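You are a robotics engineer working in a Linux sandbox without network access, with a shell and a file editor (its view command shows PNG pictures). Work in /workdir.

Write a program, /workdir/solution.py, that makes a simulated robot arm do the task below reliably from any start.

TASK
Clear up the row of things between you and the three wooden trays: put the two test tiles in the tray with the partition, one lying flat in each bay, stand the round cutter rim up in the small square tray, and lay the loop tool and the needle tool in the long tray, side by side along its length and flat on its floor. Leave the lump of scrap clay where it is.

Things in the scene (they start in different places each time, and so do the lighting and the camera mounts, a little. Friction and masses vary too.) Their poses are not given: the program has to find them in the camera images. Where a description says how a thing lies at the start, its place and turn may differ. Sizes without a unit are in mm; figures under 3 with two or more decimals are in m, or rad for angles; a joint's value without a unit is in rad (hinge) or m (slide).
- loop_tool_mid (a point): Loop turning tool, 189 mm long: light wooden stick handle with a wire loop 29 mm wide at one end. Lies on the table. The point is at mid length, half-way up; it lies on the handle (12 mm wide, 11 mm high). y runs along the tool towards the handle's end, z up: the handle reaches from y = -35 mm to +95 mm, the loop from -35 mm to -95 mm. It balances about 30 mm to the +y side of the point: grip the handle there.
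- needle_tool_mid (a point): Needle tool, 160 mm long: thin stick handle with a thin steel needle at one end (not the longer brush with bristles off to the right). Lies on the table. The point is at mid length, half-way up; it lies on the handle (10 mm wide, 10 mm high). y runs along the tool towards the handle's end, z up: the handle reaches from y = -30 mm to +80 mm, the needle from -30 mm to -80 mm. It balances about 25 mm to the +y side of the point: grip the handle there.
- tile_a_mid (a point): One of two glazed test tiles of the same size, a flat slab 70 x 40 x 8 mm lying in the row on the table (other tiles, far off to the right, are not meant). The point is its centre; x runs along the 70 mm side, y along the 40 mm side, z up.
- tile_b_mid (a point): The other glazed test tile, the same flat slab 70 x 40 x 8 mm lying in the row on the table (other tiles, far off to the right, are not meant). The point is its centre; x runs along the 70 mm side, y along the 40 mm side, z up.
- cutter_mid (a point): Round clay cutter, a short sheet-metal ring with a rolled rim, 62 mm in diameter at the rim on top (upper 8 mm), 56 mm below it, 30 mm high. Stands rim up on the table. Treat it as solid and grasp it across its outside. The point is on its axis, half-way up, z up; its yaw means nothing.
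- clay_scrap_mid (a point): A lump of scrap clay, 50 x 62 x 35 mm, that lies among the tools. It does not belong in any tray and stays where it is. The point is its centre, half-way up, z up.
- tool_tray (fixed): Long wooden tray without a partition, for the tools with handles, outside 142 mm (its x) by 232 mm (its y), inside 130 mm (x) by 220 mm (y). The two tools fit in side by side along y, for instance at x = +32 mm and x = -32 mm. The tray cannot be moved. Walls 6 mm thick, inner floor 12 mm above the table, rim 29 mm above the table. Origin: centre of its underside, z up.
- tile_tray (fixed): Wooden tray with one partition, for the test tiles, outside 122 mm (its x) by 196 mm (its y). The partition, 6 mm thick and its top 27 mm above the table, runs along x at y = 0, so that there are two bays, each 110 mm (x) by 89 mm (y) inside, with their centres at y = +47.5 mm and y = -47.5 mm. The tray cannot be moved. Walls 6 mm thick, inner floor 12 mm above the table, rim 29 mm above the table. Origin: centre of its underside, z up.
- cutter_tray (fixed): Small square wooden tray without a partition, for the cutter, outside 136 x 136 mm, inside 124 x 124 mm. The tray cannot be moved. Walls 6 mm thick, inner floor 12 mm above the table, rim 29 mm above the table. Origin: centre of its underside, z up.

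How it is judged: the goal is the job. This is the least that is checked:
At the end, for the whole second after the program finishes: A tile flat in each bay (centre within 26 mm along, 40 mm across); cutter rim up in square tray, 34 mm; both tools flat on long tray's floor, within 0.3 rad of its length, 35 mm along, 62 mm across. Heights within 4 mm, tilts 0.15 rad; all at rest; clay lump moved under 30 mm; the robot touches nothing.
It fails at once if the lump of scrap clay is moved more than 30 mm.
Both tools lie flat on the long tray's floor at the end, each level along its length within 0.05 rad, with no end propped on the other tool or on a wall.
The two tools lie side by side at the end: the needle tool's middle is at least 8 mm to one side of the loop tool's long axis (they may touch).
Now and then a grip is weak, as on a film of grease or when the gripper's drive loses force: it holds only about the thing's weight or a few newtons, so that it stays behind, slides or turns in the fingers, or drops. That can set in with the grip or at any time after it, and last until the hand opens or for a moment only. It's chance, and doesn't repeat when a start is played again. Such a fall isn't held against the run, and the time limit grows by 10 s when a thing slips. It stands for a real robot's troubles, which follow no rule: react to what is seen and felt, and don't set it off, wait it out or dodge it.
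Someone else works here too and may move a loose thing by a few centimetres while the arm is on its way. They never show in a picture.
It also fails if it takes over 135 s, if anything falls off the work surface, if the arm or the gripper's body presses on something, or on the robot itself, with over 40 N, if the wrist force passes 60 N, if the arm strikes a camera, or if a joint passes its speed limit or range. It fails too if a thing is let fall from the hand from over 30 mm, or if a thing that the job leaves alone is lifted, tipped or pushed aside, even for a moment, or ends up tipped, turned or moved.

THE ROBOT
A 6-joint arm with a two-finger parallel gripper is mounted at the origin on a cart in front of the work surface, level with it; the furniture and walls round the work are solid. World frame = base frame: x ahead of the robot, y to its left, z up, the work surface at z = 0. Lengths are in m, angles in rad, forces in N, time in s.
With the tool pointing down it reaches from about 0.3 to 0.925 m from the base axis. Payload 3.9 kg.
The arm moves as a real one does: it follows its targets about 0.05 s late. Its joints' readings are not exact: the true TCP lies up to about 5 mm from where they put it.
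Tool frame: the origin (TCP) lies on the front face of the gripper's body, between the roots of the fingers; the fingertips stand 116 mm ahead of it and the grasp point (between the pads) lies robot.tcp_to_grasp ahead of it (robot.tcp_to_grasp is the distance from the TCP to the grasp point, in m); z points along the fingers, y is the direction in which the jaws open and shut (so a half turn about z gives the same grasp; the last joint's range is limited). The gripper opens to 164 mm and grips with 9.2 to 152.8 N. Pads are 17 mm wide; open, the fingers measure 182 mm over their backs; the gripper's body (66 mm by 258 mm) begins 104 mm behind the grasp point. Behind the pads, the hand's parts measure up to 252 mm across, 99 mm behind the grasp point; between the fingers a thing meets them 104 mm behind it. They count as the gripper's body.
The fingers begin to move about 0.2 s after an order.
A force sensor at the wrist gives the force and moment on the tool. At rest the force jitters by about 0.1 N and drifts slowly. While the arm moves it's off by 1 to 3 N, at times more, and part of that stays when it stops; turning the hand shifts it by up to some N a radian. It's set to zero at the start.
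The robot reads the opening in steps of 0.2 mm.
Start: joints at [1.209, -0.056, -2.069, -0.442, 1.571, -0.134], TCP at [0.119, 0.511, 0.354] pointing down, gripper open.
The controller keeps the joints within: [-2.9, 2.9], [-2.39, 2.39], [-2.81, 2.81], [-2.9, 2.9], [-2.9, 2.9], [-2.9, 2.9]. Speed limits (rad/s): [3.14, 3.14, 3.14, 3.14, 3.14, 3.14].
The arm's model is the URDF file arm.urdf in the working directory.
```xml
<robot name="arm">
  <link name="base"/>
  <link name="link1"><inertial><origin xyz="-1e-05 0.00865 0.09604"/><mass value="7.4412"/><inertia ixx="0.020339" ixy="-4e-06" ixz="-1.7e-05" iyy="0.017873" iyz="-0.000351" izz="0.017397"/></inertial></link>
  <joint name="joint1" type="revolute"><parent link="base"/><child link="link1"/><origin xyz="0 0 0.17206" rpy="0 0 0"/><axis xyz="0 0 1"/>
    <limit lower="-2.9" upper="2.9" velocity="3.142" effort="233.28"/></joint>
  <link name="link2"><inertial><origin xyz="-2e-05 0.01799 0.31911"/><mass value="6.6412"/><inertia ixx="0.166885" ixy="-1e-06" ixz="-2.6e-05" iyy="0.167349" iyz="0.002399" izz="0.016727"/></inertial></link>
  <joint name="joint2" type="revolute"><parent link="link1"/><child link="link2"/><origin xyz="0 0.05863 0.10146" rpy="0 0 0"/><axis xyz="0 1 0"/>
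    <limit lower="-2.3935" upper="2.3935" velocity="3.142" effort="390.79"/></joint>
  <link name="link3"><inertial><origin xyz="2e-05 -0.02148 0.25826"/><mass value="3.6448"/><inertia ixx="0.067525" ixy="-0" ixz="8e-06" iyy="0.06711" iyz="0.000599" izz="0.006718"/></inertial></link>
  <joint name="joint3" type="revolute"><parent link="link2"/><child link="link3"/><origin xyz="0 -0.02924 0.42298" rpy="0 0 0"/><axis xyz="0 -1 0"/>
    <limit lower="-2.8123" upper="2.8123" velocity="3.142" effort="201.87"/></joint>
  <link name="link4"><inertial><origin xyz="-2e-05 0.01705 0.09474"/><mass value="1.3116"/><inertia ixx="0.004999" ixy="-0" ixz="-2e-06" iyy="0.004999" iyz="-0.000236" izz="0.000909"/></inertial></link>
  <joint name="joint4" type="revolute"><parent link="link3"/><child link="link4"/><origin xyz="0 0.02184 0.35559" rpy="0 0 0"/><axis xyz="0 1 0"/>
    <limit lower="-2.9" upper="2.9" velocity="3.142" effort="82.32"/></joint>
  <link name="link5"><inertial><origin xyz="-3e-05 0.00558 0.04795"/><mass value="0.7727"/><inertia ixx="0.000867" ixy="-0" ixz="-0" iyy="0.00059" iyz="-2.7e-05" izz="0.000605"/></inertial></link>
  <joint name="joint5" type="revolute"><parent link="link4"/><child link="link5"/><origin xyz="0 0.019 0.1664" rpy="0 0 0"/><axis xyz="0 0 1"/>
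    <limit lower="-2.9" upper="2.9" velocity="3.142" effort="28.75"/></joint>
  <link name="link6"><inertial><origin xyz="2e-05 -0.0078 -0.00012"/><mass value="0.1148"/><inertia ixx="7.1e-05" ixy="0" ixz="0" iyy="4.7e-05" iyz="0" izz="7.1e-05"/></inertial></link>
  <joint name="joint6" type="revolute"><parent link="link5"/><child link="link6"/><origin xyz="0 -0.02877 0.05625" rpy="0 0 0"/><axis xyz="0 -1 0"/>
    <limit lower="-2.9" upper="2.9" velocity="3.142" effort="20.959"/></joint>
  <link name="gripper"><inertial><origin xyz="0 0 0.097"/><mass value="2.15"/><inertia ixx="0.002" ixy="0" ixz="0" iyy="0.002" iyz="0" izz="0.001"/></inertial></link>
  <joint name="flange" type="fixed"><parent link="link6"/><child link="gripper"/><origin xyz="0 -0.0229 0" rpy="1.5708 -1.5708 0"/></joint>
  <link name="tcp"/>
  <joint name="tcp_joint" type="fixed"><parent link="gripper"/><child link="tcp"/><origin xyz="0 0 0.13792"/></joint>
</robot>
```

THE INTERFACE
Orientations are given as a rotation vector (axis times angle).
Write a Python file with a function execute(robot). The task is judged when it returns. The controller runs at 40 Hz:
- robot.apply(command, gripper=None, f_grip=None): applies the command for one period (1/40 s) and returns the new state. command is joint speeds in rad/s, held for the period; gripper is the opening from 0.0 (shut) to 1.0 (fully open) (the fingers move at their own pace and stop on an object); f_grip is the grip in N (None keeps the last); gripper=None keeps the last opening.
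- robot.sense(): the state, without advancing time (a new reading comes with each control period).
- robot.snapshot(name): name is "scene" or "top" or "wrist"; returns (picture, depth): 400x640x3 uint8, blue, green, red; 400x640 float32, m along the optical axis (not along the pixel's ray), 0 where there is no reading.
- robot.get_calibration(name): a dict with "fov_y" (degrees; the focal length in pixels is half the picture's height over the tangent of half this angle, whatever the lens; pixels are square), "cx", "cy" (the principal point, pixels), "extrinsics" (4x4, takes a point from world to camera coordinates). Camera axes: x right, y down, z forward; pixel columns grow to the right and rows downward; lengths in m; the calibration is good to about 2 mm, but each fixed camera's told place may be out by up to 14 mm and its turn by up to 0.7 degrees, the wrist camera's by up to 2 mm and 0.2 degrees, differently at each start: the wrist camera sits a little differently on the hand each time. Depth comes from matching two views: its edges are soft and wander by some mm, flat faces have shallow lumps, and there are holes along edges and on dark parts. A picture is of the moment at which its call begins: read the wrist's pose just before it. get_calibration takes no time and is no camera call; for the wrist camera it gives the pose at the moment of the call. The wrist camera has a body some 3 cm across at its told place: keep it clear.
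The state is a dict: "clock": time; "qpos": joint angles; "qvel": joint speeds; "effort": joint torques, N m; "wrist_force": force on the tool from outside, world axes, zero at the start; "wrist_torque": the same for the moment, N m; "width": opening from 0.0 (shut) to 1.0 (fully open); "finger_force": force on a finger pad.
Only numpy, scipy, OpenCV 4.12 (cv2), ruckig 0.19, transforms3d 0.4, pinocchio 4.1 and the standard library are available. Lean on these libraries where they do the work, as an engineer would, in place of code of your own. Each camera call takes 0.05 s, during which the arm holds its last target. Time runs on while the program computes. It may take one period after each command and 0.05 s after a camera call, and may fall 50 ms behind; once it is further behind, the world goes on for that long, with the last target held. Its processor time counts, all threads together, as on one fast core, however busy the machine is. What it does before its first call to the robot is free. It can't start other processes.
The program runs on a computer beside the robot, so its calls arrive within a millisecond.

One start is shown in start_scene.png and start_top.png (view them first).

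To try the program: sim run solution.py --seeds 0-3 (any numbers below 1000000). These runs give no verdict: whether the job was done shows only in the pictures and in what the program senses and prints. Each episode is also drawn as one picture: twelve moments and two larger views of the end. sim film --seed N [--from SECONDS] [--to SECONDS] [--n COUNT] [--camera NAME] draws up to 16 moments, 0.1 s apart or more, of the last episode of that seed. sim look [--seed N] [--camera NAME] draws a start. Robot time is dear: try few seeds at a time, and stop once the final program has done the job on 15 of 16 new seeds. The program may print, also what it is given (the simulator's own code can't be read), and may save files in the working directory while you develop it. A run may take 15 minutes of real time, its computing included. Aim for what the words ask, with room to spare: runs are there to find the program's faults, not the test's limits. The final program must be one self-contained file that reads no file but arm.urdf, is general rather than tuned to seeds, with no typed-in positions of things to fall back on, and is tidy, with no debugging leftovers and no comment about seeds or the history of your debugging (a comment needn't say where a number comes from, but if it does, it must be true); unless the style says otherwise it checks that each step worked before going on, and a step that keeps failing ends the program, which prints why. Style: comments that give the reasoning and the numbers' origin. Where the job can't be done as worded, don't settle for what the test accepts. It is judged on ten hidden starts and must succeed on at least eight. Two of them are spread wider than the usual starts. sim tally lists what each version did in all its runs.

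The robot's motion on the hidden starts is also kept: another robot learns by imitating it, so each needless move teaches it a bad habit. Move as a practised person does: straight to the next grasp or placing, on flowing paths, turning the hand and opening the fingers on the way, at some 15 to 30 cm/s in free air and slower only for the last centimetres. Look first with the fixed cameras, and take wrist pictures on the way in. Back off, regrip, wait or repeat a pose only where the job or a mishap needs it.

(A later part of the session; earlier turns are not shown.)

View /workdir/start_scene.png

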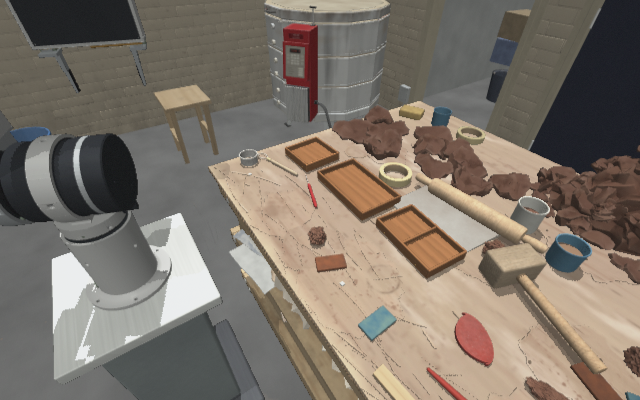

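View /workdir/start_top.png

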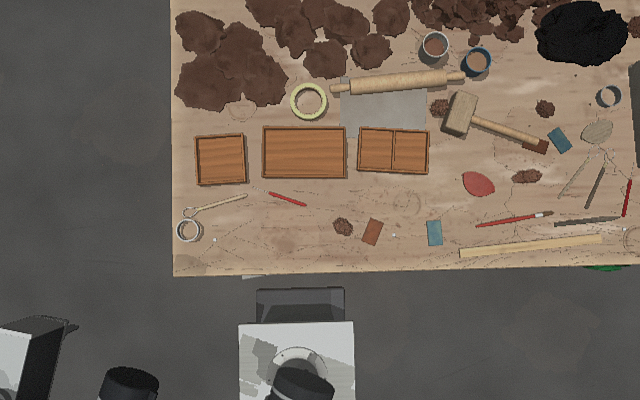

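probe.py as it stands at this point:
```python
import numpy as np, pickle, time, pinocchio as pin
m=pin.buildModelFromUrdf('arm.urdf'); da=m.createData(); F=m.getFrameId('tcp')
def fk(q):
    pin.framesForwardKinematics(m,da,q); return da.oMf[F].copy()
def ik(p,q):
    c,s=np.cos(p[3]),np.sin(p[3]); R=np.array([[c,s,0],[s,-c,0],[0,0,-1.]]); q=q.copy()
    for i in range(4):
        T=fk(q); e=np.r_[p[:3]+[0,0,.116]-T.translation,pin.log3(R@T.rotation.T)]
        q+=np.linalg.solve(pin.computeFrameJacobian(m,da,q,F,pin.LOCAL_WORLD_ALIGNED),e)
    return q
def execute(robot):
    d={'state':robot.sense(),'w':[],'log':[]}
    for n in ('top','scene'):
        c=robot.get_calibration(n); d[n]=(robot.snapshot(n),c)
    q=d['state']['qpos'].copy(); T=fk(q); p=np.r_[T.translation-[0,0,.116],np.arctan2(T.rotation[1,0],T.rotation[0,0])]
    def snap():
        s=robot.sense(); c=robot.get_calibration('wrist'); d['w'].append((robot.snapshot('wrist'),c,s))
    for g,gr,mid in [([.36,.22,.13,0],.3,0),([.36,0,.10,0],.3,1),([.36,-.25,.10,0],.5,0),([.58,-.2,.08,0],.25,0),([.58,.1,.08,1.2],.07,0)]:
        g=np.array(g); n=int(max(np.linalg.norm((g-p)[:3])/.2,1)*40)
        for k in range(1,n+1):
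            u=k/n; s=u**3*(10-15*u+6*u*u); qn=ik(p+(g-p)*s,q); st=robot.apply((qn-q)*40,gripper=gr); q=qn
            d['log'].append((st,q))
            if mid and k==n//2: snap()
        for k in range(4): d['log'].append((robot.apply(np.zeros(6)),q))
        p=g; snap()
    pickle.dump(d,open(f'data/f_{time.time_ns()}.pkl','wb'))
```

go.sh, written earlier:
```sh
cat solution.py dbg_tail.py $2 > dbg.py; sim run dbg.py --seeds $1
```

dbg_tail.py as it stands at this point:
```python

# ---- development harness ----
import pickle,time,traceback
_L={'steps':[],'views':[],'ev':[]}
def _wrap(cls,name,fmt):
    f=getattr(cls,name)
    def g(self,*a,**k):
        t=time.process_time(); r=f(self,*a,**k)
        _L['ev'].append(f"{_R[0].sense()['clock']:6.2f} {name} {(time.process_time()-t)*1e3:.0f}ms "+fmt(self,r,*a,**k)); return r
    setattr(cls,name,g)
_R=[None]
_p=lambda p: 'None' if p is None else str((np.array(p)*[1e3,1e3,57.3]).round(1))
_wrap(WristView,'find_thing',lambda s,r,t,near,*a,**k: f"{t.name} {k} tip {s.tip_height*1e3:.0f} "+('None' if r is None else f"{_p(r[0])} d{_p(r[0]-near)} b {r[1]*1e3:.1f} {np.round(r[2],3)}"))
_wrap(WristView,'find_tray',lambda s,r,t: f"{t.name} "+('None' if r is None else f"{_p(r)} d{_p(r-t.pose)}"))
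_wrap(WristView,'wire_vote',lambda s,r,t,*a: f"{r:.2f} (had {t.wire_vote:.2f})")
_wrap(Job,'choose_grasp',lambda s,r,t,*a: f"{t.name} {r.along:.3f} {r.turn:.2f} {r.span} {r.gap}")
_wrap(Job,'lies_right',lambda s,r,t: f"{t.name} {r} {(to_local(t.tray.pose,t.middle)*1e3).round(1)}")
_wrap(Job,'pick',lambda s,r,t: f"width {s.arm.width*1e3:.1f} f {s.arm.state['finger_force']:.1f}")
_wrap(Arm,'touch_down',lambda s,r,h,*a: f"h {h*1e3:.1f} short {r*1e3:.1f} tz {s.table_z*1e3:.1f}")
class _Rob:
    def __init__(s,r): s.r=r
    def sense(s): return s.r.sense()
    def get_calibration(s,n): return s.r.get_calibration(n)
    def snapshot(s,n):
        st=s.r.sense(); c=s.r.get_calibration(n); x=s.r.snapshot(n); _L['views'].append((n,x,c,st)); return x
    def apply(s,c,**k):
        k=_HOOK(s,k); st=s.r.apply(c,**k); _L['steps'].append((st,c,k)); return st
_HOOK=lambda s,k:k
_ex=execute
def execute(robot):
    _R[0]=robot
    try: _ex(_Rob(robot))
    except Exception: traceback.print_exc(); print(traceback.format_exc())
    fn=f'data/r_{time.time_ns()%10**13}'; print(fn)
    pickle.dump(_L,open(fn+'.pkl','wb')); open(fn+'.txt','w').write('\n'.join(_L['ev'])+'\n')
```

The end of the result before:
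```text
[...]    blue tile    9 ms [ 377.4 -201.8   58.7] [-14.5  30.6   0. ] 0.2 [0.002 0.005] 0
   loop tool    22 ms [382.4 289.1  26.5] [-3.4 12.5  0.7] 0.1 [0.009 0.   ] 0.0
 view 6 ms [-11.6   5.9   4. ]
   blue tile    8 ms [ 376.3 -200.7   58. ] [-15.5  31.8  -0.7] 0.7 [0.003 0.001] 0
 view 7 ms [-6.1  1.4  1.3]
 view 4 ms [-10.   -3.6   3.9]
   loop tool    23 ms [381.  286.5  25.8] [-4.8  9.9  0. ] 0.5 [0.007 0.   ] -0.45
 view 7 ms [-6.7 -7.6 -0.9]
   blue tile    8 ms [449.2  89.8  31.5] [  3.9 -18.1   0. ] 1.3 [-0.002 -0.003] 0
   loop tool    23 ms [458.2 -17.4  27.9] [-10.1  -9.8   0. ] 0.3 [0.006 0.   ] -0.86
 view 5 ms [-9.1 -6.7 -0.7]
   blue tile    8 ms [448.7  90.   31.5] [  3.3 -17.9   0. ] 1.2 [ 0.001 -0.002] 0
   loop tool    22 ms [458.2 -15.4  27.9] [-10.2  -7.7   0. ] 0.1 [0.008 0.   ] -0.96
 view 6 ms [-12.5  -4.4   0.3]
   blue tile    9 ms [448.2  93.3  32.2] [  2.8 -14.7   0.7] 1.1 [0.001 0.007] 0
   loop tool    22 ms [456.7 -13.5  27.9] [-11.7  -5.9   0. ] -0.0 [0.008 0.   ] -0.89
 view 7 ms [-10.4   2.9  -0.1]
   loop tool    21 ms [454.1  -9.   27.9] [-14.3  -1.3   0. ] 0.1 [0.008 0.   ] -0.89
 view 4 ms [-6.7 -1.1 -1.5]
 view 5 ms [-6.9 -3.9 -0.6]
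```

```bash
cd /workdir; bash go.sh 1; cat $(ls -t data/r_*.txt | head -1)
```

```text
seed 1: stopped at 50.67 s: the program stopped with an error, or used up its computing time (50.67 s, 0.44 s of it while the program computed)
  peaks (forces smoothed over 0.04 s; joint_speed as a share of its limit): {'wrist_N': 13.67, 'joint_speed': 0.52}
  printed:
    Traceback (most recent call last):
      File "/workdir/dbg.py", line 1005, in execute
        pickle.dump(_L,open(fn+'.pkl','wb')); open(fn+'.txt','w').write('\n'.join(_L['ev'])+'\n')
        ~~~~~~~~~~~^^^^^^^^^^^^^^^^^^^^^^^^^
    OSError: [Errno 27] File too large
    13.9 s, cutter: it does not lie right in the tray
    17.9 s, cutter: it does not lie right in the tray
    21.9 s, cutter: it does not lie right in the tray
    25.8 s, cutter: it does not lie right in the tray
    29.8 s, cutter: it does not lie right in the tray
    44.6 s, blue tile: it slipped out of the fingers
    Stopped: could not put away: cutter
    data/r_3949107658350
seed 1 drawn, picture: /workdir/pics/film_17_1.png
1 run
ls: cannot access 'data/r_*.txt': No such file or directory
```

```bash
cd /workdir; wc -l solution.py; ls -la data/r_*; rm data/r_*; python3 - <<'E'
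s=open('dbg_tail.py').read()
s=s.replace("pickle.dump(_L,open(fn+'.pkl','wb')); open(fn+'.txt','w').write('\\n'.join(_L['ev'])+'\\n')","""open(fn+'.txt','w').write('\\n'.join(_L['ev'])+'\\n'); pickle.dump(_L['steps'],open(fn+'.steps','wb'))
    for i,v in enumerate(_L['views']): pickle.dump(v,open(f"{fn}_{v[3]['clock']:06.2f}.view",'wb'))""")
open('dbg_tail.py','w').write(s)
E
df -h . | tail -1
```

View /workdir/pics/film_17_1.png

```text
970 solution.py
-rw-r--r-- 1 agent agent 67108864 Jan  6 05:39 data/r_3949107658350.pkl
/dev/vda        252G  2.7G   79G   4% /
```

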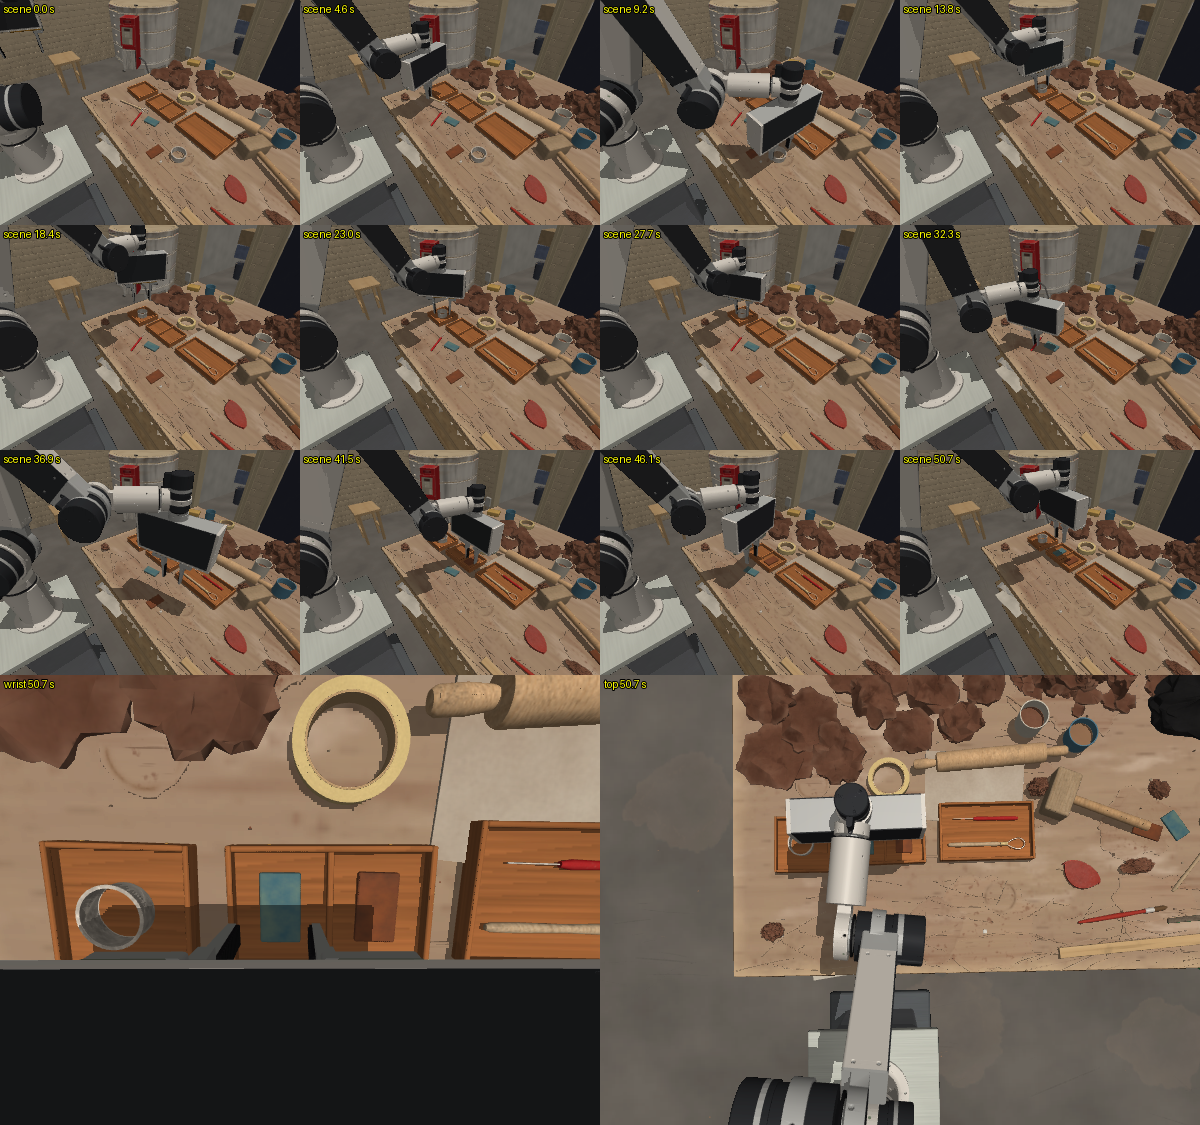

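```bash
cd /workdir; bash go.sh 2; cat $(ls -t data/r_*.txt | head -1)
```

```text
seed 2: stopped at 3.33 s: the force at the wrist passed 60 N (3.33 s, 0.42 s of it while the program computed)
  peaks (forces smoothed over 0.04 s; joint_speed as a share of its limit): {'wrist_N': 61.51, 'joint_speed': 0.49}; upsets: ['tile_a was moved 19 mm at 2.0 s']
seed 2 drawn, picture: /workdir/pics/film_18_2.png
1 run
ls: cannot access 'data/r_*.txt': No such file or directory
```

```bash
cd /workdir; sim film --seed 2 --from 2.0 --to 3.33 --n 12 --camera wrist; ls data | tail -3
```

View /workdir/pics/film_18_2.png

```text
picture: /workdir/pics/part_0_2.png
s_1799213275461900211.pkl
s_1799213275674519504.pkl
s_1799213275952296722.pkl
```

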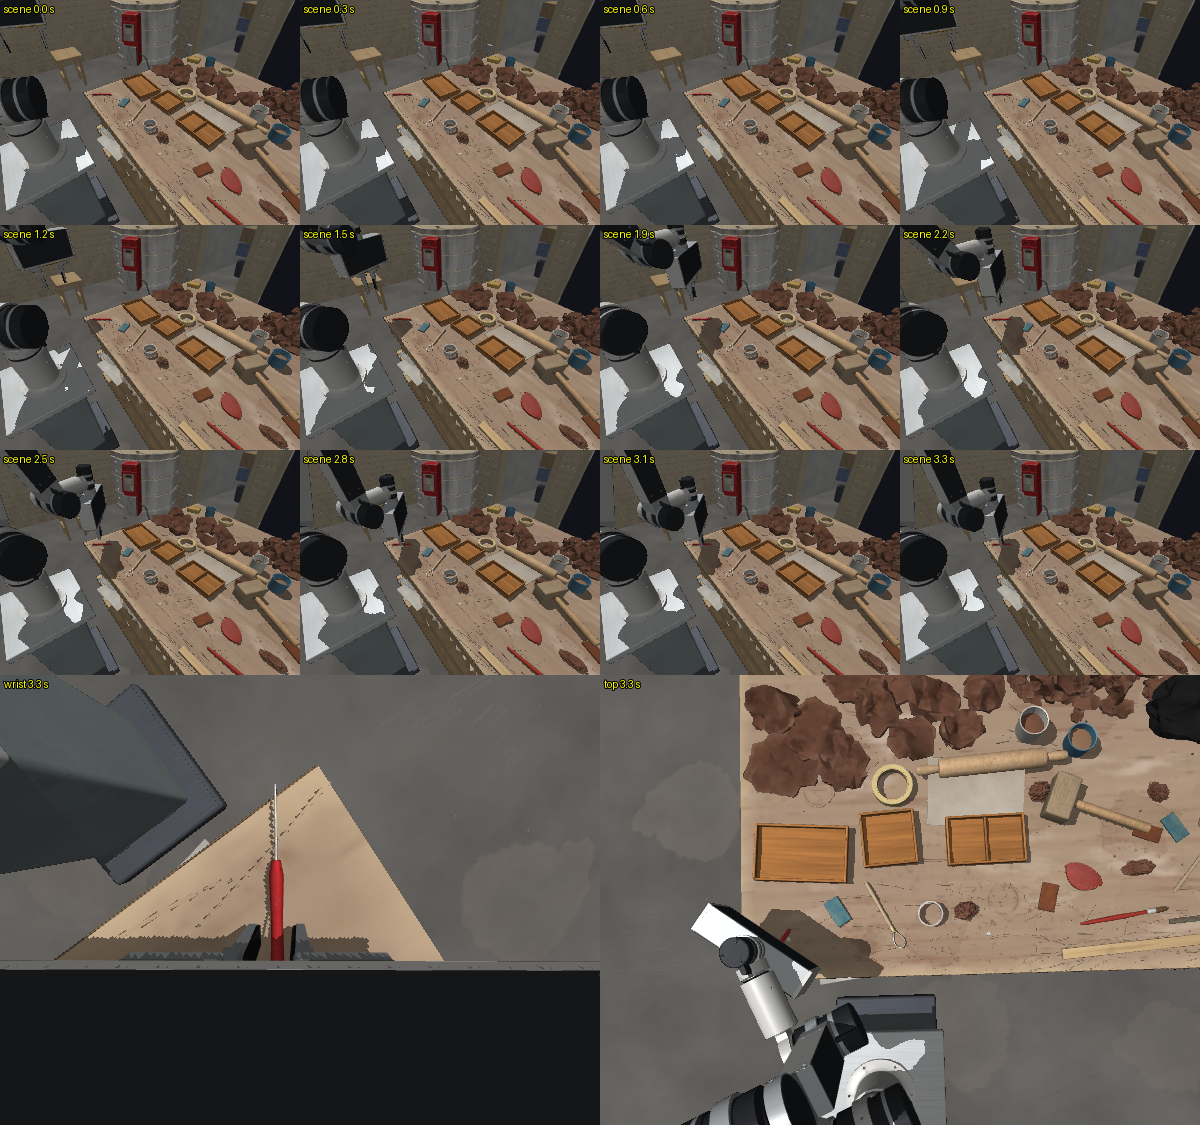

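```bash
cd /workdir; python3 - <<'E'
s=open('dbg_tail.py').read()
s=s[:s.index("_ex=execute")]
s=s.replace("_L={'steps':[],'views':[],'ev':[]}","""_FN=f'data/r_{time.time_ns()%10**13}'
_EV=open(_FN+'.txt','w',buffering=1); _ST=open(_FN+'.steps','wb',buffering=0)""")
s=s.replace("_L['ev'].append(f","print(file=_EV,end='\\n',*[f").replace("fmt(self,r,*a,**k)); return r","fmt(self,r,*a,**k)]); return r")
s=s.replace("_L['views'].append((n,x,c,st))","""pickle.dump((n,x,c,st),open(f"{_FN}_{st['clock']:06.2f}.view",'wb'))""")
s=s.replace("_L['steps'].append((st,c,k))","_ST.write(pickle.dumps((st,c,k)))")
s+='''_ex=execute
def execute(robot):
    _R[0]=robot; print(_FN,flush=True)
    _ex(_Rob(robot))
'''
open('dbg_tail.py','w').write(s)
E
cat > st.py <<'E'
import pickle,sys,glob,os,numpy as np
from probe import fk
def load(fn):
    f=open(fn,'rb'); L=[]
    while True:
        try: L.append(pickle.load(f))
        except EOFError: return L
if __name__=='__main__':
    fn=max(glob.glob('data/r_*.steps'),key=os.path.getmtime) if sys.argv[1]=='-' else f'data/r_{sys.argv[1]}.steps'
    for s,c,k in load(fn):
        if float(sys.argv[2])<=s['clock']<=float(sys.argv[3]):
            T=fk(s['qpos']); print('%.3f'%s['clock'],((T.translation+.116*T.rotation[:,2])*1e3).round(1),s['wrist_force'].round(1),'w %.1f/%.1f ff %.1f'%(s['width']*164,k['gripper']*164,s['finger_force']))
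E
bash go.sh 2; cat $(ls -t data/r_*.txt | head -1); python3 st.py - 2.5 3.5
```

```text
seed 2: stopped at 3.30 s: the force at the wrist passed 60 N (3.3 s, 0.4 s of it while the program computed)
  peaks (forces smoothed over 0.04 s; joint_speed as a share of its limit): {'wrist_N': 61.81, 'joint_speed': 0.49}; upsets: ['tile_a was moved 19 mm at 2.0 s']
  printed:
    data/r_3996971995825
seed 2 drawn, picture: /workdir/pics/film_19_2.png
1 run
  0.45 choose_grasp 5ms needle tool 0.000 3.14 0.01 0.009
  2.00 find_thing 11ms needle tool {} tip 127 [363.7 245.3 -35.1] d[-13.2  -5.4   0.7] b 0.8 [0.005 0.   ]
  2.00 wire_vote 2ms -0.55 (had 0.00)
  2.02 choose_grasp 3ms needle tool 0.000 3.14 0.01 0.009
  2.35 find_thing 12ms needle tool {} tip 77 [366.1 243.8 -35.1] d[ 2.3 -1.5  0. ] b 0.8 [0.007 0.   ]
  2.35 wire_vote 2ms -0.55 (had -0.55)
  3.08 touch_down 26ms h 2.0 short 0.0 tz -5.0
2.500 [365.4 246.1  47.5] [-1.3 -0.6  0.3] w 27.9/28.0 ff 0.0
2.525 [365.3 245.7  43.1] [-1.2 -0.4  0.6] w 27.9/28.0 ff 0.0
2.550 [365.5 245.5  38.8] [-1.6 -0.3  0.7] w 27.9/28.0 ff 0.0
2.575 [365.8 245.2  34.5] [-0.3  0.2  1.3] w 27.9/28.0 ff 0.0
2.600 [366.3 245.   30.2] [ 0.5 -0.   0.4] w 27.9/28.0 ff 0.0
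2.625 [366.7 244.8  26. ] [ 0.8 -0.7 -0.3] w 27.9/28.0 ff 0.0
2.650 [366.9 244.6  21.9] [ 0.6  0.3 -1.3] w 27.9/28.0 ff 0.0
2.675 [367.  244.5  18.1] [-0.3  0.3 -1.8] w 27.9/28.0 ff 0.0
2.700 [366.9 244.4  14.6] [-0.  -0.3 -1.8] w 27.9/28.0 ff 0.0
2.725 [366.8 244.3  11.6] [ 1.1  0.9 -2.9] w 27.9/28.0 ff 0.0
2.750 [366.7 244.2   9.2] [ 0.1  1.  -3. ] w 27.9/28.0 ff 0.0
2.775 [366.6 244.2   7.4] [ 0.1  0.9 -2.7] w 27.9/28.0 ff 0.0
2.800 [366.5 244.2   6.2] [-0.4  0.  -2.2] w 27.9/28.0 ff 0.0
2.825 [366.5 244.2   5.5] [-0.8 -0.1 -1.5] w 27.9/28.0 ff 0.0
2.850 [366.6 244.2   5.1] [-0.5  0.1 -0.9] w 27.9/28.0 ff 0.0
2.875 [366.7 244.2   4.8] [-0.4  0.  -0.5] w 27.9/28.0 ff 0.0
2.900 [366.8 244.3   4.7] [-0.4  0.2 -0. ] w 27.9/28.0 ff 0.0
2.925 [366.9 244.3   4.4] [-0.3  0.3  0.5] w 27.9/28.0 ff 0.0
2.950 [367.  244.4   3.9] [-0.1 -0.3  1. ] w 27.9/28.0 ff 0.0
2.975 [367.1 244.4   3.2] [ 0.3 -0.3  1. ] w 27.9/28.0 ff 0.0
3.000 [367.2 244.5   2.2] [ 0.3 -0.2  0.9] w 27.9/28.0 ff 0.0
3.025 [367.1 244.4   1. ] [ 0.3 -0.4  0. ] w 27.9/28.0 ff 0.0
3.050 [ 3.671e+02  2.443e+02 -1.000e-01] [ 0.1 -0.7 -0.2] w 27.9/0.0 ff 0.0
3.075 [366.9 244.3  -1.1] [ 0.  -0.1 -0.9] w 27.9/0.0 ff 0.0
3.100 [366.8 244.2  -1.9] [ 0.2  0.  -1.2] w 27.9/0.0 ff 0.0
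3.125 [366.8 244.2  -2.2] [-7.1 -2.7 18.7] w 28.1/0.0 ff 9.3
3.150 [366.8 244.2  -2.2] [-9.2 -3.4 20.6] w 28.1/0.0 ff 10.2
3.175 [366.9 244.2  -2.2] [-8.2 -2.8 18.1] w 28.1/0.0 ff 8.9
3.200 [366.8 244.2  -2.2] [-7.7 -2.5 17.8] w 28.1/0.0 ff 8.8
3.225 [366.8 244.2  -2.2] [-7.7 -2.6 17.8] w 28.1/0.0 ff 8.8
3.250 [366.6 243.9  -2.3] [-19.6 -13.6  34.1] w 27.1/0.0 ff 17.4
3.275 [366.2 243.2  -2.5] [-37.5 -23.1  67.5] w 25.1/0.0 ff 35.0
```

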